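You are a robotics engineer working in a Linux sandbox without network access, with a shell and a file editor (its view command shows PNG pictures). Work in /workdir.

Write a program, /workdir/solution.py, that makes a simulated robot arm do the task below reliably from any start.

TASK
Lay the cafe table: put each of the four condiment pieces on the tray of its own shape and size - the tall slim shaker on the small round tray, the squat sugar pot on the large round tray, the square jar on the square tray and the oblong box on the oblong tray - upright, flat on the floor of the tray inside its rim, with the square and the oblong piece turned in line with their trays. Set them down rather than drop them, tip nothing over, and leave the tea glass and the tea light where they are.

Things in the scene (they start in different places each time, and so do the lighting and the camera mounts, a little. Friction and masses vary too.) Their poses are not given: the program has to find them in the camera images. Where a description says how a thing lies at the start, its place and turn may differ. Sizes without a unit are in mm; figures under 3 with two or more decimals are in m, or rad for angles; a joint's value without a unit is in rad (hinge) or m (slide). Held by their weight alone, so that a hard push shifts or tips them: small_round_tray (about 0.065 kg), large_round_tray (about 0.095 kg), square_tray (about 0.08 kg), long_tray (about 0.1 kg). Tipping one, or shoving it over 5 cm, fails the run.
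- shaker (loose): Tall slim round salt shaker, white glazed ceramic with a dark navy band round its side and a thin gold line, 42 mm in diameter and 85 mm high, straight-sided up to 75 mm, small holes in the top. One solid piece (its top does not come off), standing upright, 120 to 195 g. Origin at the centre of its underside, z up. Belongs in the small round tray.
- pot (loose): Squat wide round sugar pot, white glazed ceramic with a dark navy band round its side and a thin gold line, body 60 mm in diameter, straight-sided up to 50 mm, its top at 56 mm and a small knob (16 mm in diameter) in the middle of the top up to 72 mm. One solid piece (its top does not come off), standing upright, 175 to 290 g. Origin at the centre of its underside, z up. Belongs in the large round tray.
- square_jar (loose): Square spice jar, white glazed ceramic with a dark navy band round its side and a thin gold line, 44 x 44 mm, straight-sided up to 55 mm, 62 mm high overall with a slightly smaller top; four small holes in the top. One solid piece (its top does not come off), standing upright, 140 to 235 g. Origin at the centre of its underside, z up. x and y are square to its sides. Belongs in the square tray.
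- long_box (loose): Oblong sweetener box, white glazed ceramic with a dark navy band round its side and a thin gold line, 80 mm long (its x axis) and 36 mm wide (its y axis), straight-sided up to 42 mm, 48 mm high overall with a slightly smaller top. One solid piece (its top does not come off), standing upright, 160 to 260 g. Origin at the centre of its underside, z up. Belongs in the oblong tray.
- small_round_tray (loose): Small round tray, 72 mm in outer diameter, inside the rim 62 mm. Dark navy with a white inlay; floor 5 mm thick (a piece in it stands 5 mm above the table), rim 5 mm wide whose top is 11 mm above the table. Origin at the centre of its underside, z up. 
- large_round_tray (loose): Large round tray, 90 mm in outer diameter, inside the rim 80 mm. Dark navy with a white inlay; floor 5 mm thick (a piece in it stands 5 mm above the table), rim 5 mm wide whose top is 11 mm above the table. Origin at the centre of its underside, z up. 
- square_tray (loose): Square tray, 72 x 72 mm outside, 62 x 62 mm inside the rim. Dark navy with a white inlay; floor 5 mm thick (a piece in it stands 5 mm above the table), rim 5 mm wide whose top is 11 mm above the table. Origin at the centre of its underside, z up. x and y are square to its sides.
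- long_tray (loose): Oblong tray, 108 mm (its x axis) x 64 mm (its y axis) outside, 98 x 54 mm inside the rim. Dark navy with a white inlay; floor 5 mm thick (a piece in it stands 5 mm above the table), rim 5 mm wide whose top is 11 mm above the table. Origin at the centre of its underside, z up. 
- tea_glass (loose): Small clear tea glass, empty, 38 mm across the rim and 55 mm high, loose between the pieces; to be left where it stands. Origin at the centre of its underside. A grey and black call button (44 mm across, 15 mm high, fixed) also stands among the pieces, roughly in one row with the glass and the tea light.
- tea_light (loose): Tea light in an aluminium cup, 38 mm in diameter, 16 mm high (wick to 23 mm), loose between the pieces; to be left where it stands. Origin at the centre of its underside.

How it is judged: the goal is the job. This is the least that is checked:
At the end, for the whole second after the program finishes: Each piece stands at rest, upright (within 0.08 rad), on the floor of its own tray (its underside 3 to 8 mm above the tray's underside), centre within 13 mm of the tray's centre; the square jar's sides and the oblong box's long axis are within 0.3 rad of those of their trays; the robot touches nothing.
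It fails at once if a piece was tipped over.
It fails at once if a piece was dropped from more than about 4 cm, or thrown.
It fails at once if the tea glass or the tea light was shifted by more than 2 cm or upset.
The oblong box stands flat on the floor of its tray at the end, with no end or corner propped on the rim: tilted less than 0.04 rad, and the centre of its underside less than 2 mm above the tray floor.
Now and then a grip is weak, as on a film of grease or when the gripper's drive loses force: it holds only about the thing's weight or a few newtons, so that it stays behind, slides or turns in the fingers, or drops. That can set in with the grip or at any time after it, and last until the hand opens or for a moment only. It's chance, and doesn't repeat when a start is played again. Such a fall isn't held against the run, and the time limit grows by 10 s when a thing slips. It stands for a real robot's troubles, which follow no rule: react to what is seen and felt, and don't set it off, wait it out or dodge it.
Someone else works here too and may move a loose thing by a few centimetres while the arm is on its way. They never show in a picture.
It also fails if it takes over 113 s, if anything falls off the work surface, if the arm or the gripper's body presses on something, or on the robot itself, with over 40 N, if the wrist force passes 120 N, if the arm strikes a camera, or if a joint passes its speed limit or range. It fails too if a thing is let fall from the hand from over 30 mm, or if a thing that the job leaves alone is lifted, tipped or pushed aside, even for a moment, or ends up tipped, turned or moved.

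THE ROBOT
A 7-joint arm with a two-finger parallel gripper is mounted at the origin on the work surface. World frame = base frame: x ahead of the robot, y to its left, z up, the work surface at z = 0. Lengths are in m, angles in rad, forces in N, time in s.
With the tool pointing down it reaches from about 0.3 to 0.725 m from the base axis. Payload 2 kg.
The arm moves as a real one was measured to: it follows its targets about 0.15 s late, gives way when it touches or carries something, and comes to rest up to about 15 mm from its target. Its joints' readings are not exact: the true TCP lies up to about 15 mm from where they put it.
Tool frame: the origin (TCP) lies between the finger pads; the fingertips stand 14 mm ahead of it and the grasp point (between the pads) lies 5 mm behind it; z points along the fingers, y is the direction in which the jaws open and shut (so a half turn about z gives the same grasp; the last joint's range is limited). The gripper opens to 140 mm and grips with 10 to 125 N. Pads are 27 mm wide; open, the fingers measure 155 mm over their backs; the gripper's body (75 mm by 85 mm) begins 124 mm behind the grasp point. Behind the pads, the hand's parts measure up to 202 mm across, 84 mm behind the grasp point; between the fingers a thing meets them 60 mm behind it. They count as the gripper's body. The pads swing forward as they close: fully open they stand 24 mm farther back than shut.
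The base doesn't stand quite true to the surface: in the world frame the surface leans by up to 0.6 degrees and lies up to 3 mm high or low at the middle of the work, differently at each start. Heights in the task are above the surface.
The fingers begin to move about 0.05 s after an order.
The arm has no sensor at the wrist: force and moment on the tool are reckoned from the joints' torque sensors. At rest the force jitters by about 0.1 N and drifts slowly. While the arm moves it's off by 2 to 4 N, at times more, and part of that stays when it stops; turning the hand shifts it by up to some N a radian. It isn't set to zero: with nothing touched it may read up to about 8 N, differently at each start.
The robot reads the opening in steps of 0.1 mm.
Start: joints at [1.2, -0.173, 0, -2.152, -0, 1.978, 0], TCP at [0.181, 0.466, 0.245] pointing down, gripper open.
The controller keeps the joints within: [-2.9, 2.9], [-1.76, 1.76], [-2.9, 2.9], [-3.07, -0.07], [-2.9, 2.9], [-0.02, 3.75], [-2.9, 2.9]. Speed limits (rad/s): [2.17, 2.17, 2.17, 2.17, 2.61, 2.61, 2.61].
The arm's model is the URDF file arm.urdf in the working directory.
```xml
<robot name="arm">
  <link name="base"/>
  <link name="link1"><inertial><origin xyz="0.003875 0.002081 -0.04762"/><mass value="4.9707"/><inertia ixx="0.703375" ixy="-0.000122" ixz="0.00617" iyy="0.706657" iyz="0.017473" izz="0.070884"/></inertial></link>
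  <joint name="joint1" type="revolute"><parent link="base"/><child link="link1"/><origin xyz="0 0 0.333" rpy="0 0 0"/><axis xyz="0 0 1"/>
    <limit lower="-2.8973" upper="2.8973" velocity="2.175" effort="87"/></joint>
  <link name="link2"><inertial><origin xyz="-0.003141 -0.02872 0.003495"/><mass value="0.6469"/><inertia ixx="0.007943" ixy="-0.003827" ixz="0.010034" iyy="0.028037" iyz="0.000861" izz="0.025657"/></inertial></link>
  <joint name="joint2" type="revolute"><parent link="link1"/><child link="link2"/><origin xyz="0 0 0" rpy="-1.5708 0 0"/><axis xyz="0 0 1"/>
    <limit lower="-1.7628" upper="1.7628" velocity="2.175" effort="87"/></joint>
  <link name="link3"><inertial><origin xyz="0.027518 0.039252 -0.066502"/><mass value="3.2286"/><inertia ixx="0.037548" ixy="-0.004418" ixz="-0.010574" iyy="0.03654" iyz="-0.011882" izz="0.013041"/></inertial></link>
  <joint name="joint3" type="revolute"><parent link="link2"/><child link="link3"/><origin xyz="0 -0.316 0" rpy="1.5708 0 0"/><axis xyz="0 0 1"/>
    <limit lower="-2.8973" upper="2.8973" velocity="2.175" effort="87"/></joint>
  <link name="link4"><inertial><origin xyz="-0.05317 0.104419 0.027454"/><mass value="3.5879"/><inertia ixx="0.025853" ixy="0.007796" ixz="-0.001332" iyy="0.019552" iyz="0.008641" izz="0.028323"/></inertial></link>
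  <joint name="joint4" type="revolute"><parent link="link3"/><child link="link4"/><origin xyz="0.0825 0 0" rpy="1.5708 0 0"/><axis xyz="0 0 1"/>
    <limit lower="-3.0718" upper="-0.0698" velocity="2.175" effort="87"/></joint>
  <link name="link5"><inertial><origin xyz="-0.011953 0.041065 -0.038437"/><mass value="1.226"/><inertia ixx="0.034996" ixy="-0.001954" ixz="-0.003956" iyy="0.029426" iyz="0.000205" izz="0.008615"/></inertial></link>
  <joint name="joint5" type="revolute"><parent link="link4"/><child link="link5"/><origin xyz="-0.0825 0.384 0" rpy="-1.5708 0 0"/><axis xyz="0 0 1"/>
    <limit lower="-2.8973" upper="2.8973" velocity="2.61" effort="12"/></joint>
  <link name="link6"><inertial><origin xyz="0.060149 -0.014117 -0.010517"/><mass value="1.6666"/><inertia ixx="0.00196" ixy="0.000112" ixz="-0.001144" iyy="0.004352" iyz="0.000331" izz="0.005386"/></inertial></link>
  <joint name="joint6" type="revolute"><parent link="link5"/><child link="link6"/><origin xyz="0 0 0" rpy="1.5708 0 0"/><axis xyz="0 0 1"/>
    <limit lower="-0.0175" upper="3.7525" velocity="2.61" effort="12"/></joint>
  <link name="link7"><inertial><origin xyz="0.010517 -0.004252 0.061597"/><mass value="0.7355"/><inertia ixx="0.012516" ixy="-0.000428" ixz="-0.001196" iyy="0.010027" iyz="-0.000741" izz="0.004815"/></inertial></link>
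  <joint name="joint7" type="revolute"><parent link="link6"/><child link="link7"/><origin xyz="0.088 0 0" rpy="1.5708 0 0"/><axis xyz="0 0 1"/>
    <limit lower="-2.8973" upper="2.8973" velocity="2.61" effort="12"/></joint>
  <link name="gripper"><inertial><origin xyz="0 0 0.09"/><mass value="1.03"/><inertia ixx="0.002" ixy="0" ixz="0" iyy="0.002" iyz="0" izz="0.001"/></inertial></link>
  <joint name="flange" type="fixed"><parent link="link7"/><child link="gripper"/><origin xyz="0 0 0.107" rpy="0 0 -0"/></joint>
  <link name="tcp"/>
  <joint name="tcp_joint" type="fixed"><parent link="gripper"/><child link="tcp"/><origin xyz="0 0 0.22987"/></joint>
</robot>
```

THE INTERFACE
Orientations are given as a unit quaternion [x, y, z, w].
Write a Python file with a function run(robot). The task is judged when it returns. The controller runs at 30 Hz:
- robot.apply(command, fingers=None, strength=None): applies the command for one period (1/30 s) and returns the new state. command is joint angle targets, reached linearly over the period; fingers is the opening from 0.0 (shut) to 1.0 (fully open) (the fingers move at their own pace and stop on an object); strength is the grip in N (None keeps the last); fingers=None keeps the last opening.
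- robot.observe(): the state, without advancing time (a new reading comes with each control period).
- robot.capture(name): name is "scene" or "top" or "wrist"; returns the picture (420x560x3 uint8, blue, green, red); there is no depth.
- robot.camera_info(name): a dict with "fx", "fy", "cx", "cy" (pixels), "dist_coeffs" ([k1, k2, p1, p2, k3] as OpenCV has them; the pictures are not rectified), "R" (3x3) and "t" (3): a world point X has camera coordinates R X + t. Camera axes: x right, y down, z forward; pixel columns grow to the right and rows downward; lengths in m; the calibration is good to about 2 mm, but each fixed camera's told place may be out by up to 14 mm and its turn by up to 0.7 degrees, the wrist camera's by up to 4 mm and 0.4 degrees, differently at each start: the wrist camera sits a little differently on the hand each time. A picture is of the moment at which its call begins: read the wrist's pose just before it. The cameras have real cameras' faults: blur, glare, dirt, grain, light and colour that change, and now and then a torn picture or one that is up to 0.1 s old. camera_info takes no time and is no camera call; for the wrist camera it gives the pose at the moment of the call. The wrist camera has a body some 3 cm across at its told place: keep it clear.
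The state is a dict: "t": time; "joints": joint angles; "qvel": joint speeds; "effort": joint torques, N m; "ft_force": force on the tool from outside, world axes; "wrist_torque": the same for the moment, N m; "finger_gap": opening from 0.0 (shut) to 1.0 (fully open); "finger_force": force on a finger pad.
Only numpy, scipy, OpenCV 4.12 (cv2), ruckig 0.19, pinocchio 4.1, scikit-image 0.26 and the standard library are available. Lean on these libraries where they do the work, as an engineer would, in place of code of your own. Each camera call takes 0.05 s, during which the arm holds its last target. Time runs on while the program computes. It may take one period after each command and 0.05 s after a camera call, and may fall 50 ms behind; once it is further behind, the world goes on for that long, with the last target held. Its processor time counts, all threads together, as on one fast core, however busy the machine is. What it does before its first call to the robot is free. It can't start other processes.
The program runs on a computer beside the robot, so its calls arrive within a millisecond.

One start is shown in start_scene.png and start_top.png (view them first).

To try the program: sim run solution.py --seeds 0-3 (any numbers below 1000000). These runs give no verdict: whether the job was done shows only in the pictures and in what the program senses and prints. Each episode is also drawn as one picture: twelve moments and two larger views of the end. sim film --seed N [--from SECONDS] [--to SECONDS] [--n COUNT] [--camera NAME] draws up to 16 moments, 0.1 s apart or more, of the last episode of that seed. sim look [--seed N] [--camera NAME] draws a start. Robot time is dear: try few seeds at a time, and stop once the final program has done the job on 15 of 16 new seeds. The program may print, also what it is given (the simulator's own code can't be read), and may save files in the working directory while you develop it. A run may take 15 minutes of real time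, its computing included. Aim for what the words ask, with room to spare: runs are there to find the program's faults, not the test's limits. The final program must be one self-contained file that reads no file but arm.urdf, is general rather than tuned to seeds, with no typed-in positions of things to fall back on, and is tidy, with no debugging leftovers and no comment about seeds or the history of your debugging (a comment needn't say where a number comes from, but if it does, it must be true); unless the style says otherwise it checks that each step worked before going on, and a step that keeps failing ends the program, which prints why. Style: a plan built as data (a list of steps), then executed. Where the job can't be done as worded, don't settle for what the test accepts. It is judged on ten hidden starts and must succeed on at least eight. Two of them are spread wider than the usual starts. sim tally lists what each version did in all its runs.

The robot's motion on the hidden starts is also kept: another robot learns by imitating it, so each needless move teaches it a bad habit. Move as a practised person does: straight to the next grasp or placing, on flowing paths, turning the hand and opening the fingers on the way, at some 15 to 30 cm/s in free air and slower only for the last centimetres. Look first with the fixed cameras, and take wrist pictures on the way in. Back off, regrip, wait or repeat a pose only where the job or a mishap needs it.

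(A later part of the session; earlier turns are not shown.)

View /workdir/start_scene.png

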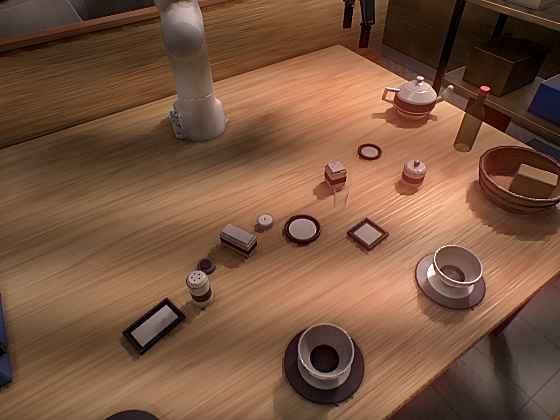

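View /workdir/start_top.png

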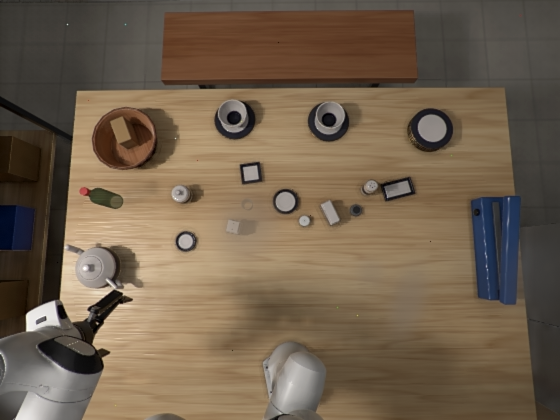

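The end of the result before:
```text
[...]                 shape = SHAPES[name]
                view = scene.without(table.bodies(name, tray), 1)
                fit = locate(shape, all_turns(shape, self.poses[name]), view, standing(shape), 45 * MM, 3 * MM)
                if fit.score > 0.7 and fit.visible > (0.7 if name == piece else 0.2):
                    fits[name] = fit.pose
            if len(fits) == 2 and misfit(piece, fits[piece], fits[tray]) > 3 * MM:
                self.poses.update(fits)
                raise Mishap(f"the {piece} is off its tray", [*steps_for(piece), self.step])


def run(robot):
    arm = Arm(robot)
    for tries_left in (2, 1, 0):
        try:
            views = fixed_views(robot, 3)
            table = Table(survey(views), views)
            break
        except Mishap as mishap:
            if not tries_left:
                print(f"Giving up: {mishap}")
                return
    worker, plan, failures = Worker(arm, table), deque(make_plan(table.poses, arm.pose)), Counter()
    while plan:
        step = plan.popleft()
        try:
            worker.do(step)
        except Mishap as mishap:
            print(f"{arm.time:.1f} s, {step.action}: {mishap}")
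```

```bash
cd /workdir && sim run solution.py --seeds 100-103
```

```text
seed 100: ran (30.36 s, 1.02 s of it while the program computed)
  peaks (forces smoothed over 0.04 s; joint_speed as a share of its limit): {'wrist_N': 7.79, 'joint_speed': 0.59}
  printed:
    17.2 s, pick: the grip on the pot is weak
    The table is laid after 28.8 s
seed 101: ran (29.29 s, 1.19 s of it while the program computed)
  peaks (forces smoothed over 0.04 s; joint_speed as a share of its limit): {'wrist_N': 9.1, 'joint_speed': 0.55}
  printed:
    The table is laid after 27.8 s
seed 102: ran (32.25 s, 0.92 s of it while the program computed)
  peaks (forces smoothed over 0.04 s; joint_speed as a share of its limit): {'wrist_N': 8.89, 'joint_speed': 0.46}; upsets: ['shaker was moved 26 mm at 2.4 s']
  printed:
    The table is laid after 30.7 s
seed 103: ran (29.8 s, 1.17 s of it while the program computed)
  peaks (forces smoothed over 0.04 s; joint_speed as a share of its limit): {'wrist_N': 7.72, 'joint_speed': 0.61}; upsets: ['shaker was moved 18 mm at 3.7 s']
  printed:
    The table is laid after 28.2 s
seed 100 drawn, picture: /workdir/pics/film_45_100.png
seed 101 drawn, picture: /workdir/pics/film_45_101.png
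seed 102 drawn, picture: /workdir/pics/film_45_102.png
seed 103 drawn, picture: /workdir/pics/film_45_103.png
4 run
```

View /workdir/pics/film_45_100.png

View /workdir/pics/film_45_101.png

View /workdir/pics/film_45_102.png

View /workdir/pics/film_45_103.png

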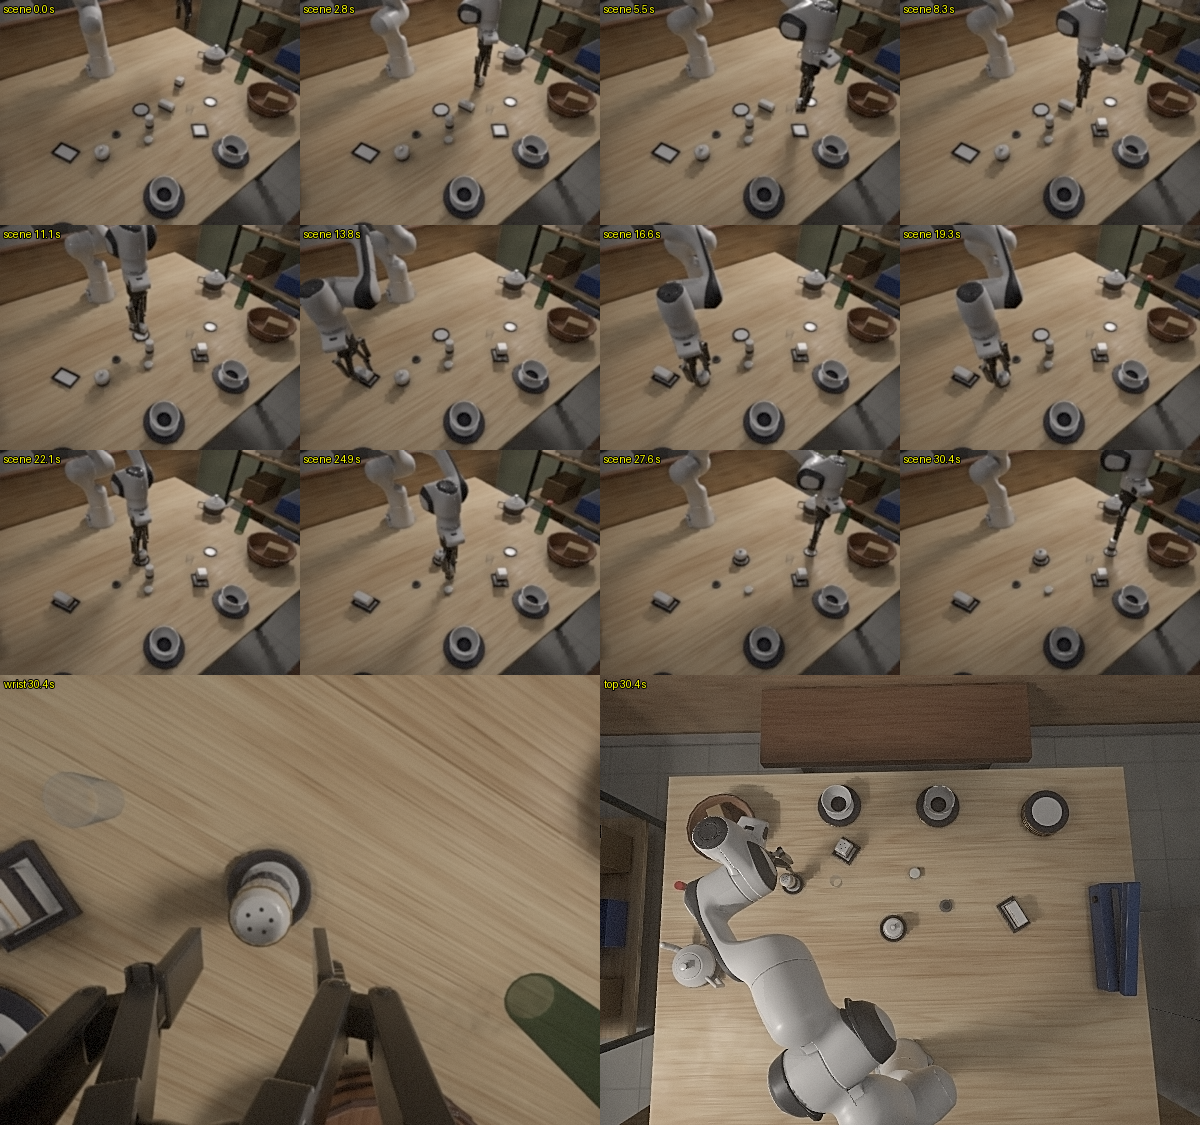

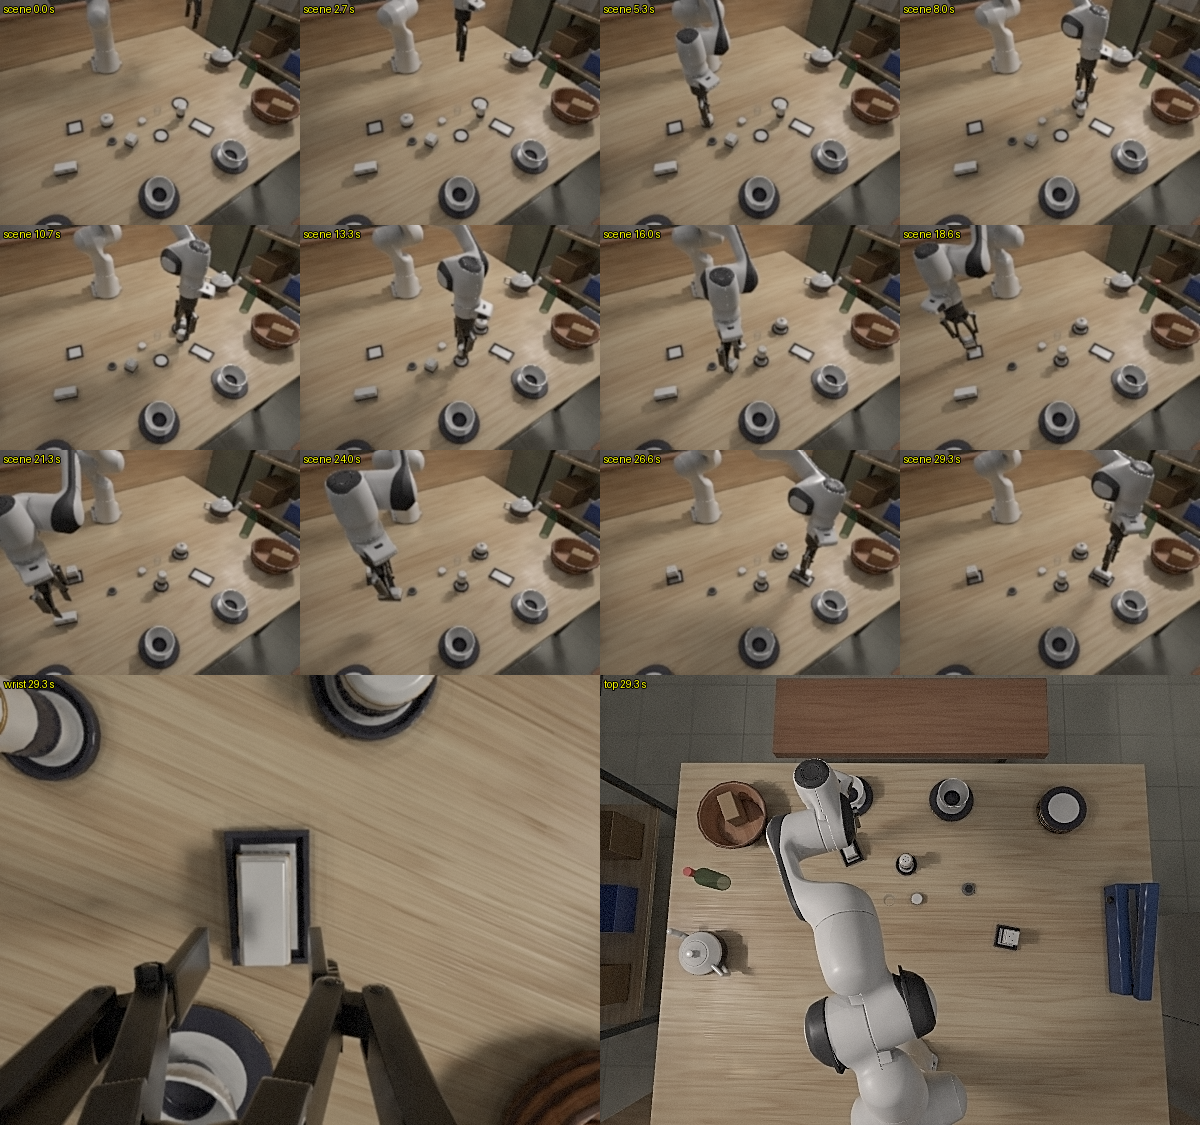

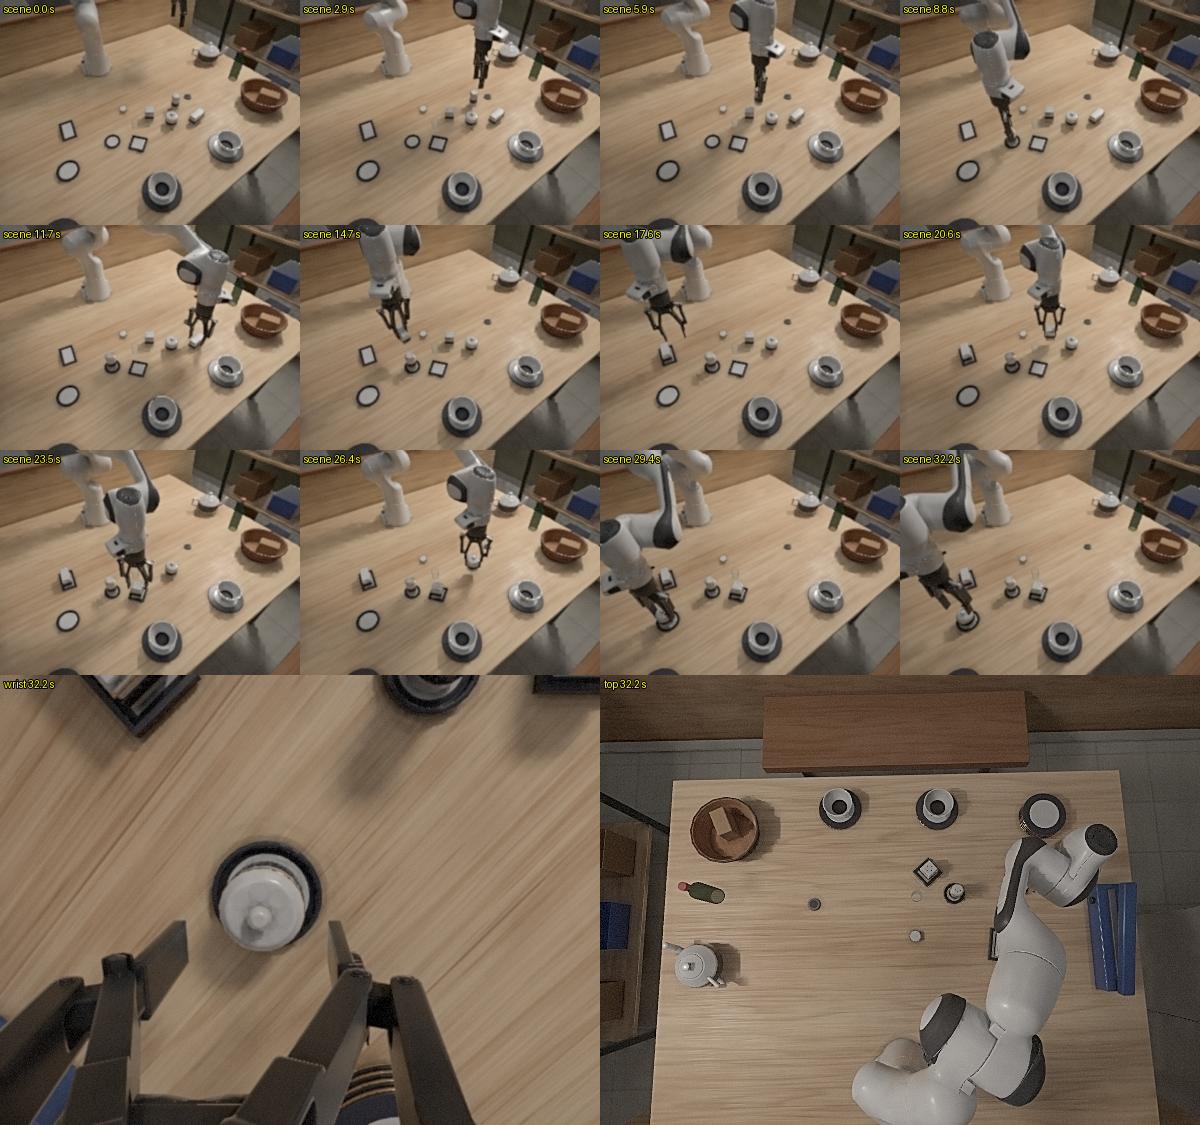

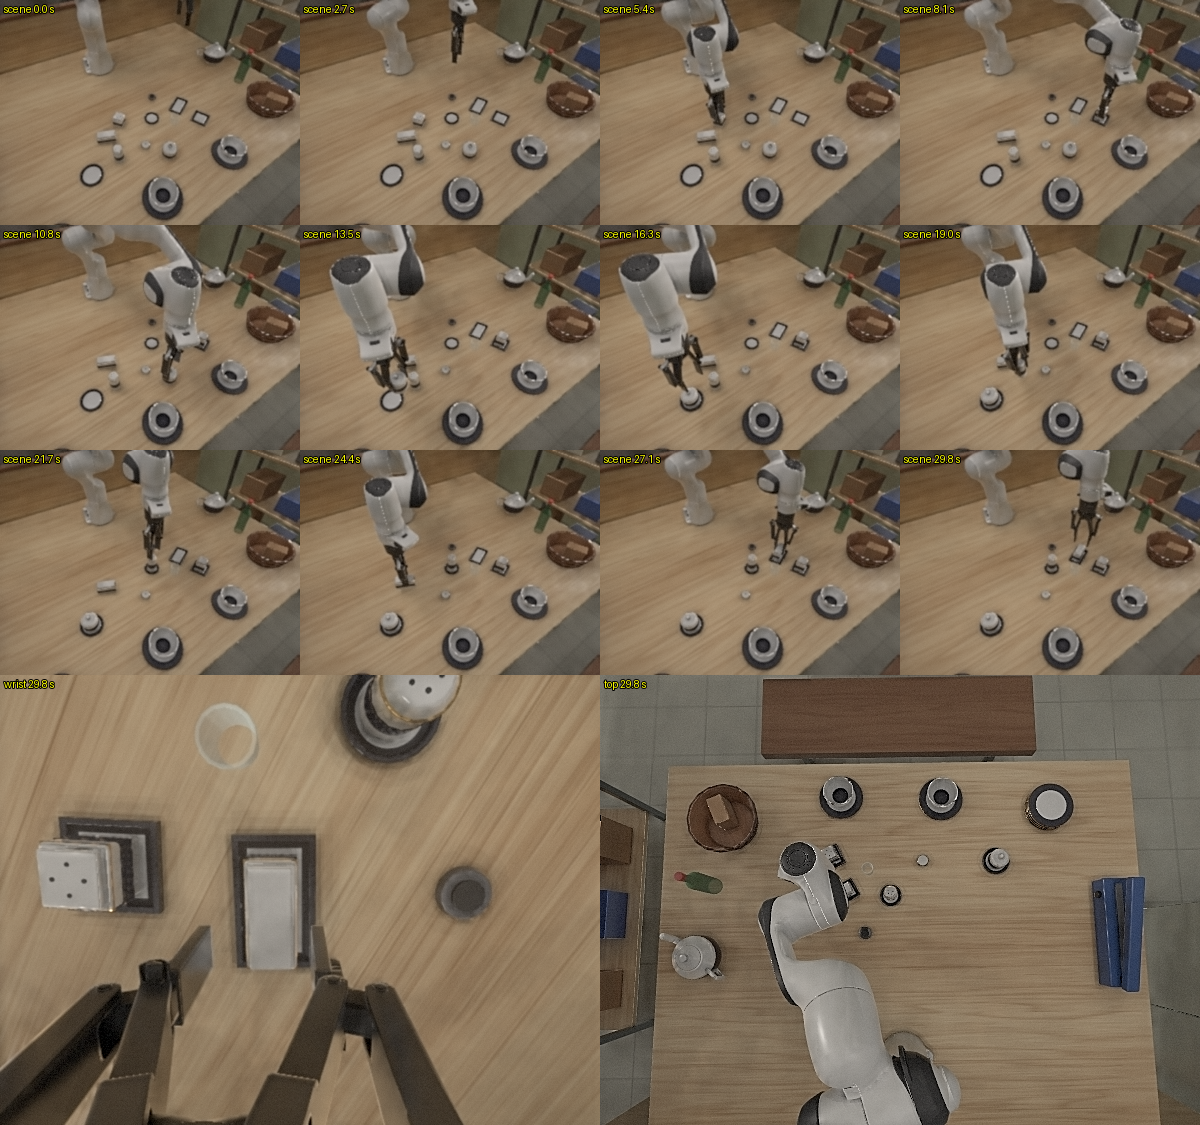

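```bash
cd /workdir && sim run solution.py --seeds 104-107
```

```text
seed 104: ran (27.93 s, 0.8 s of it while the program computed)
  peaks (forces smoothed over 0.04 s; joint_speed as a share of its limit): {'wrist_N': 6.95, 'joint_speed': 0.6}
  printed:
    The table is laid after 26.4 s
seed 105: ran (30.44 s, 0.72 s of it while the program computed)
  peaks (forces smoothed over 0.04 s; joint_speed as a share of its limit): {'wrist_N': 8.71, 'joint_speed': 0.48}; upsets: ['shaker was moved 29 mm at 6.6 s']
  printed:
    The table is laid after 29.0 s
seed 106: ran (26.27 s, 0.78 s of it while the program computed)
  peaks (forces smoothed over 0.04 s; joint_speed as a share of its limit): {'wrist_N': 8.6, 'joint_speed': 0.55}
  printed:
    The table is laid after 24.8 s
seed 107: ran (29.91 s, 0.78 s of it while the program computed)
  peaks (forces smoothed over 0.04 s; joint_speed as a share of its limit): {'wrist_N': 7.26, 'joint_speed': 0.7}
  printed:
    The table is laid after 28.3 s
seed 104 drawn, picture: /workdir/pics/film_49_104.png
seed 105 drawn, picture: /workdir/pics/film_49_105.png
seed 106 drawn, picture: /workdir/pics/film_49_106.png
seed 107 drawn, picture: /workdir/pics/film_49_107.png
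4 run
```

View /workdir/pics/film_49_104.png

View /workdir/pics/film_49_105.png

View /workdir/pics/film_49_106.png

View /workdir/pics/film_49_107.png

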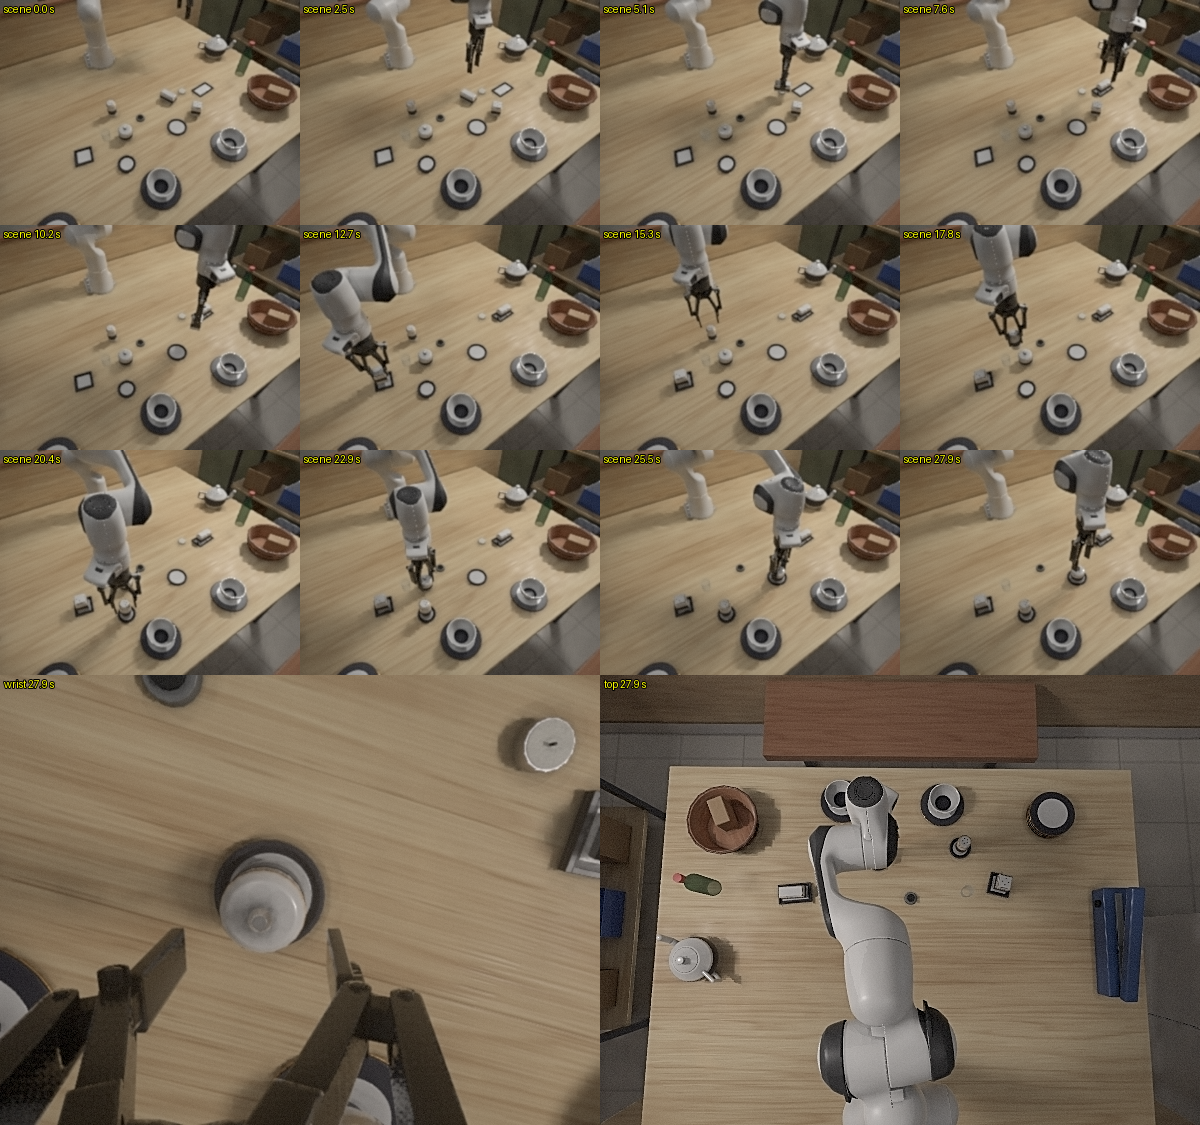

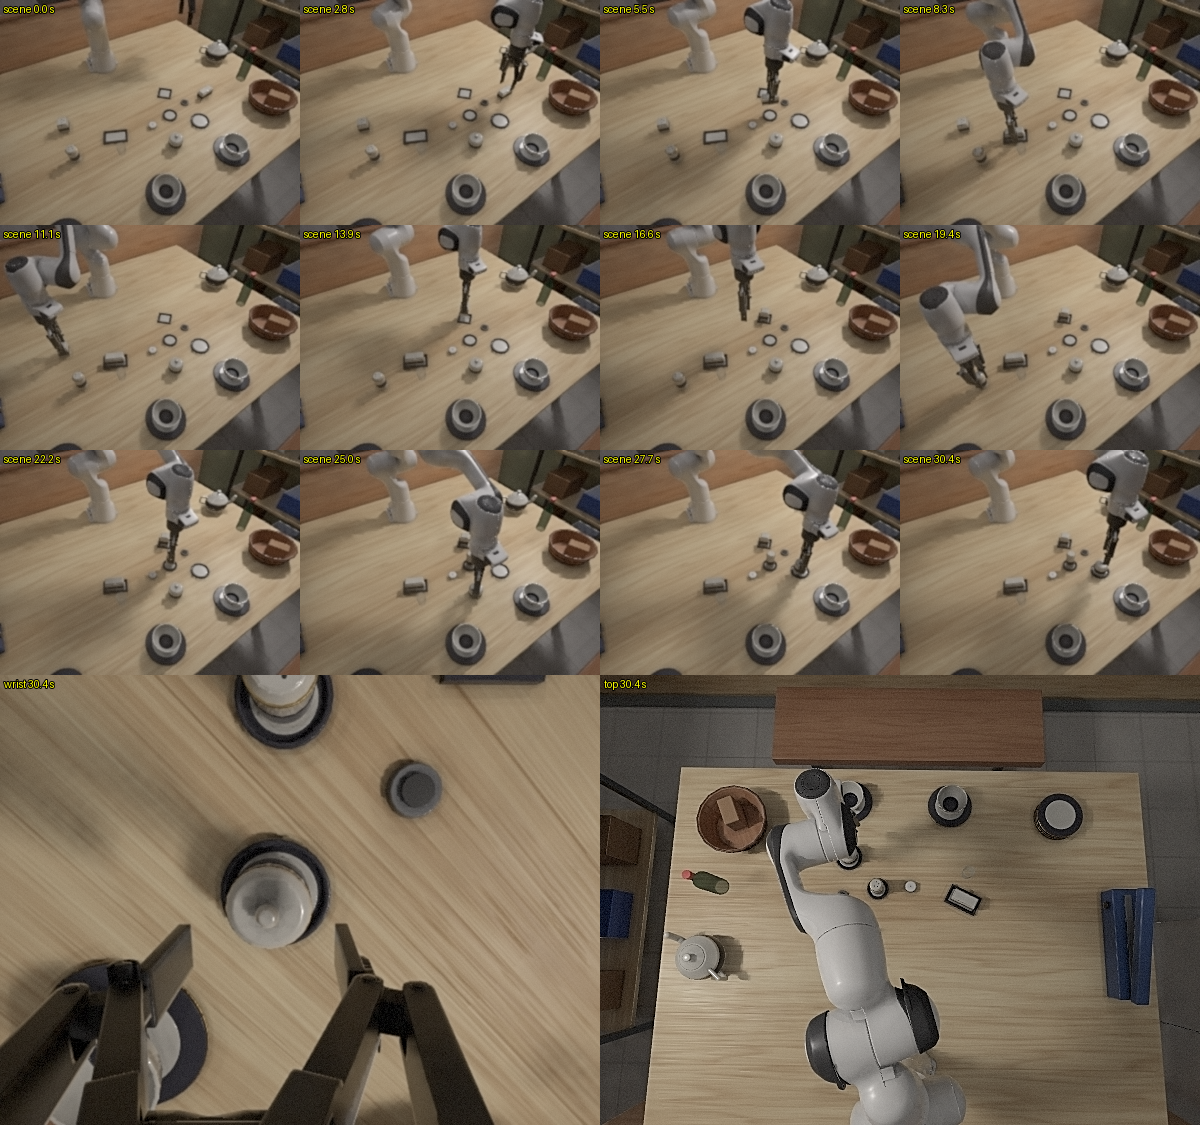

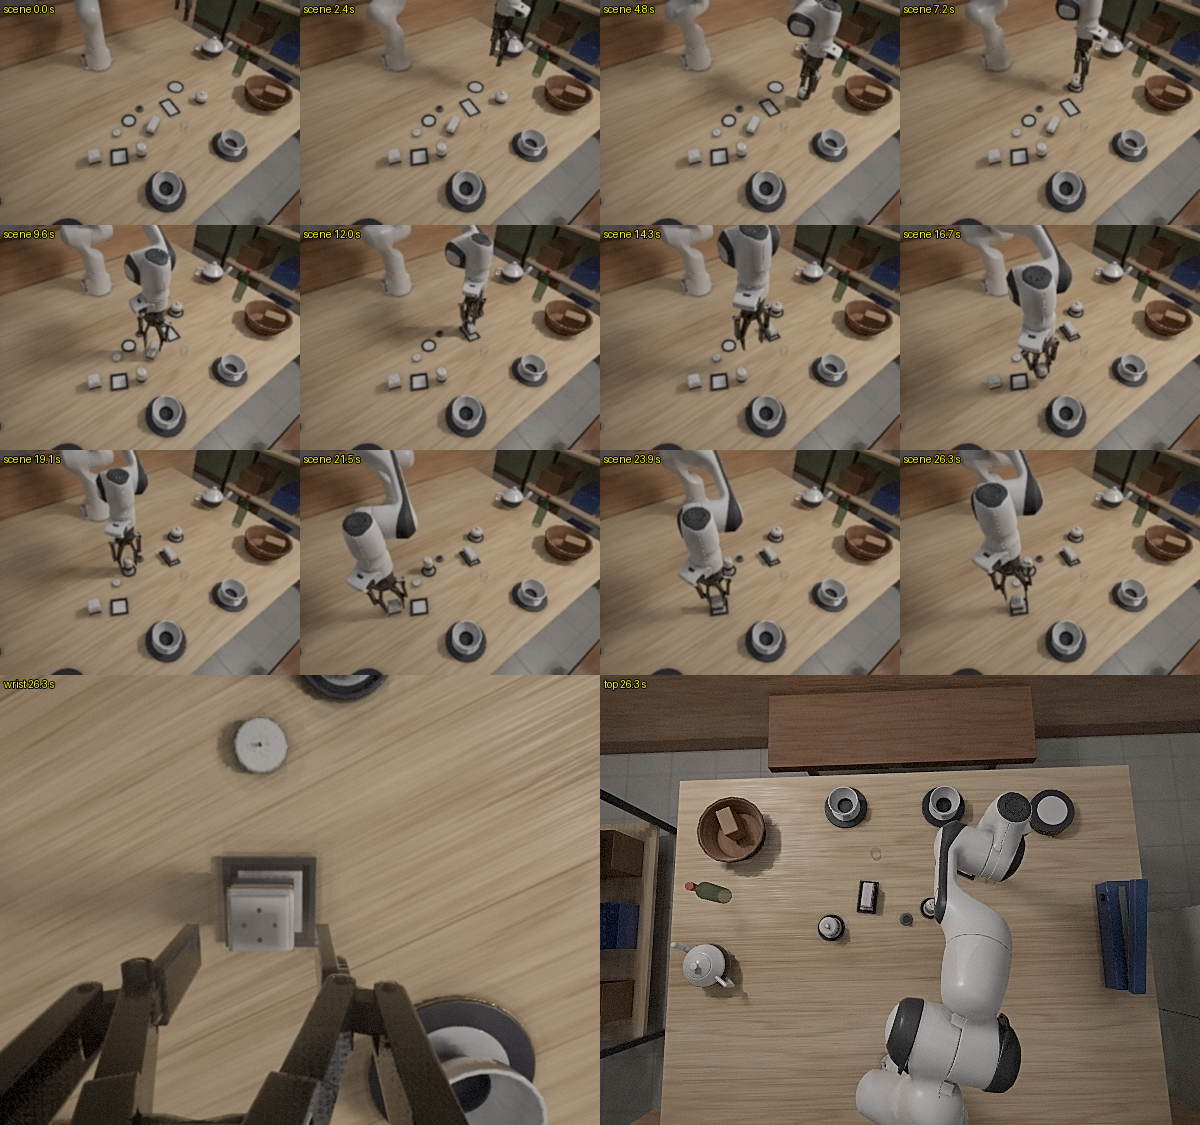

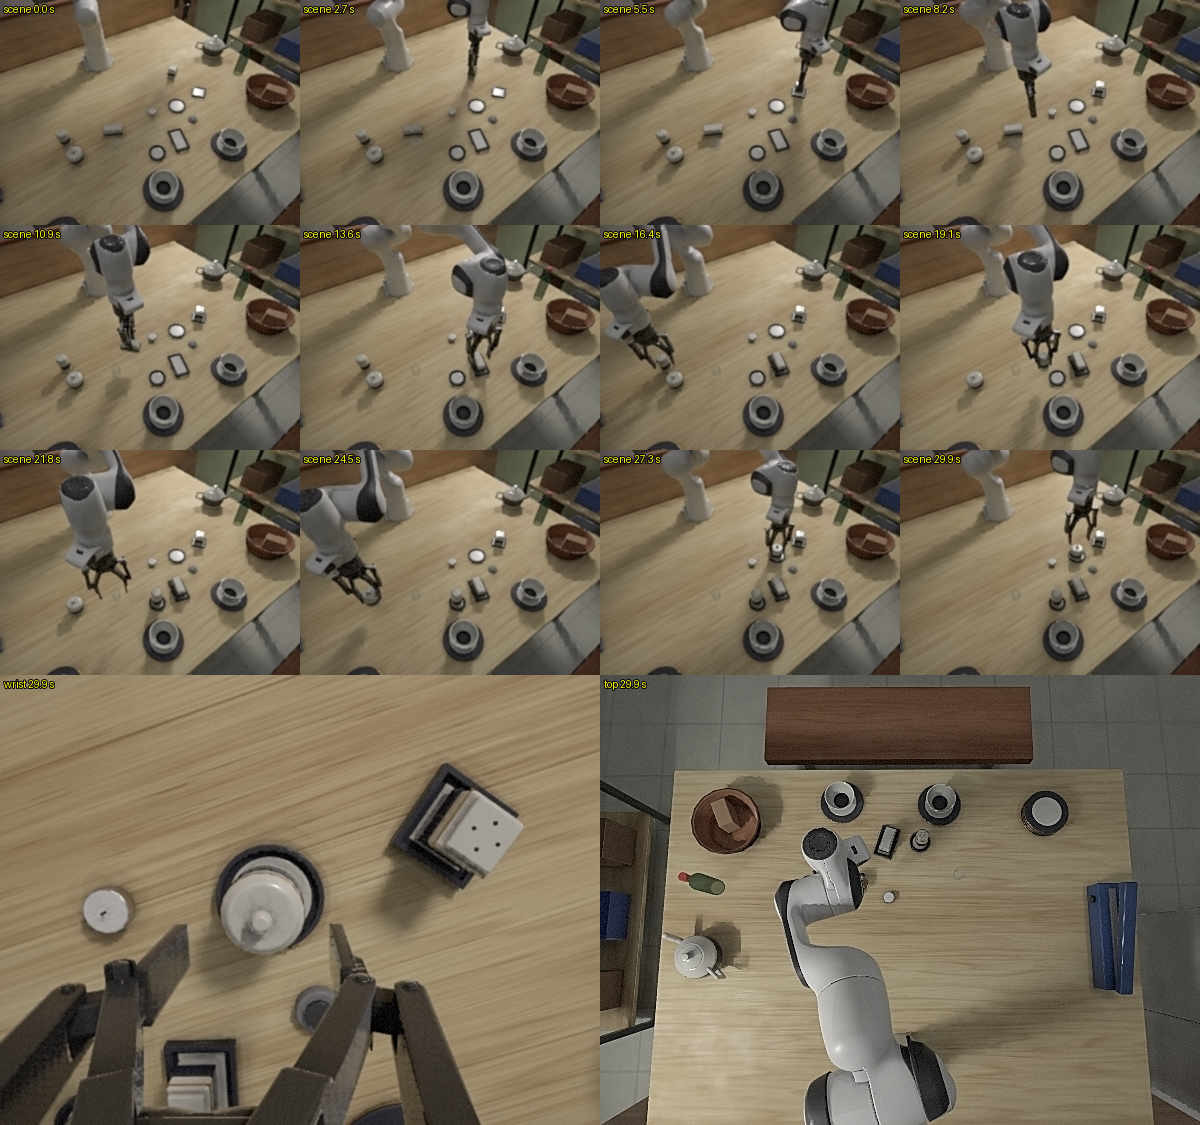

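```bash
cd /workdir && sim run solution.py --seeds 108-111
```

```text
seed 108: ran (28.39 s, 0.54 s of it while the program computed)
  peaks (forces smoothed over 0.04 s; joint_speed as a share of its limit): {'wrist_N': 8.99, 'joint_speed': 0.66}; upsets: ['shaker was moved 27 mm at 4.9 s']
  printed:
    9.4 s, pick: the grip on the square_jar is weak
    The table is laid after 26.8 s
seed 109: ran (28.52 s, 1.15 s of it while the program computed)
  peaks (forces smoothed over 0.04 s; joint_speed as a share of its limit): {'wrist_N': 8.41, 'joint_speed': 0.67}
  printed:
    21.9 s, pick: the grip on the pot is weak
    The table is laid after 26.9 s
seed 110: ran (29.67 s, 0.84 s of it while the program computed)
  peaks (forces smoothed over 0.04 s; joint_speed as a share of its limit): {'wrist_N': 8.88, 'joint_speed': 0.47}
  printed:
    4.4 s, pick: the grip on the shaker is weak
    The table is laid after 28.1 s
seed 111: ran (28.27 s, 1.02 s of it while the program computed)
  peaks (forces smoothed over 0.04 s; joint_speed as a share of its limit): {'wrist_N': 8.66, 'joint_speed': 0.53}
  printed:
    The table is laid after 26.8 s
seed 108 drawn, picture: /workdir/pics/film_53_108.png
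seed 109 drawn, picture: /workdir/pics/film_53_109.png
seed 110 drawn, picture: /workdir/pics/film_53_110.png
seed 111 drawn, picture: /workdir/pics/film_53_111.png
4 run
```

View /workdir/pics/film_53_108.png

View /workdir/pics/film_53_109.png

View /workdir/pics/film_53_110.png

View /workdir/pics/film_53_111.png

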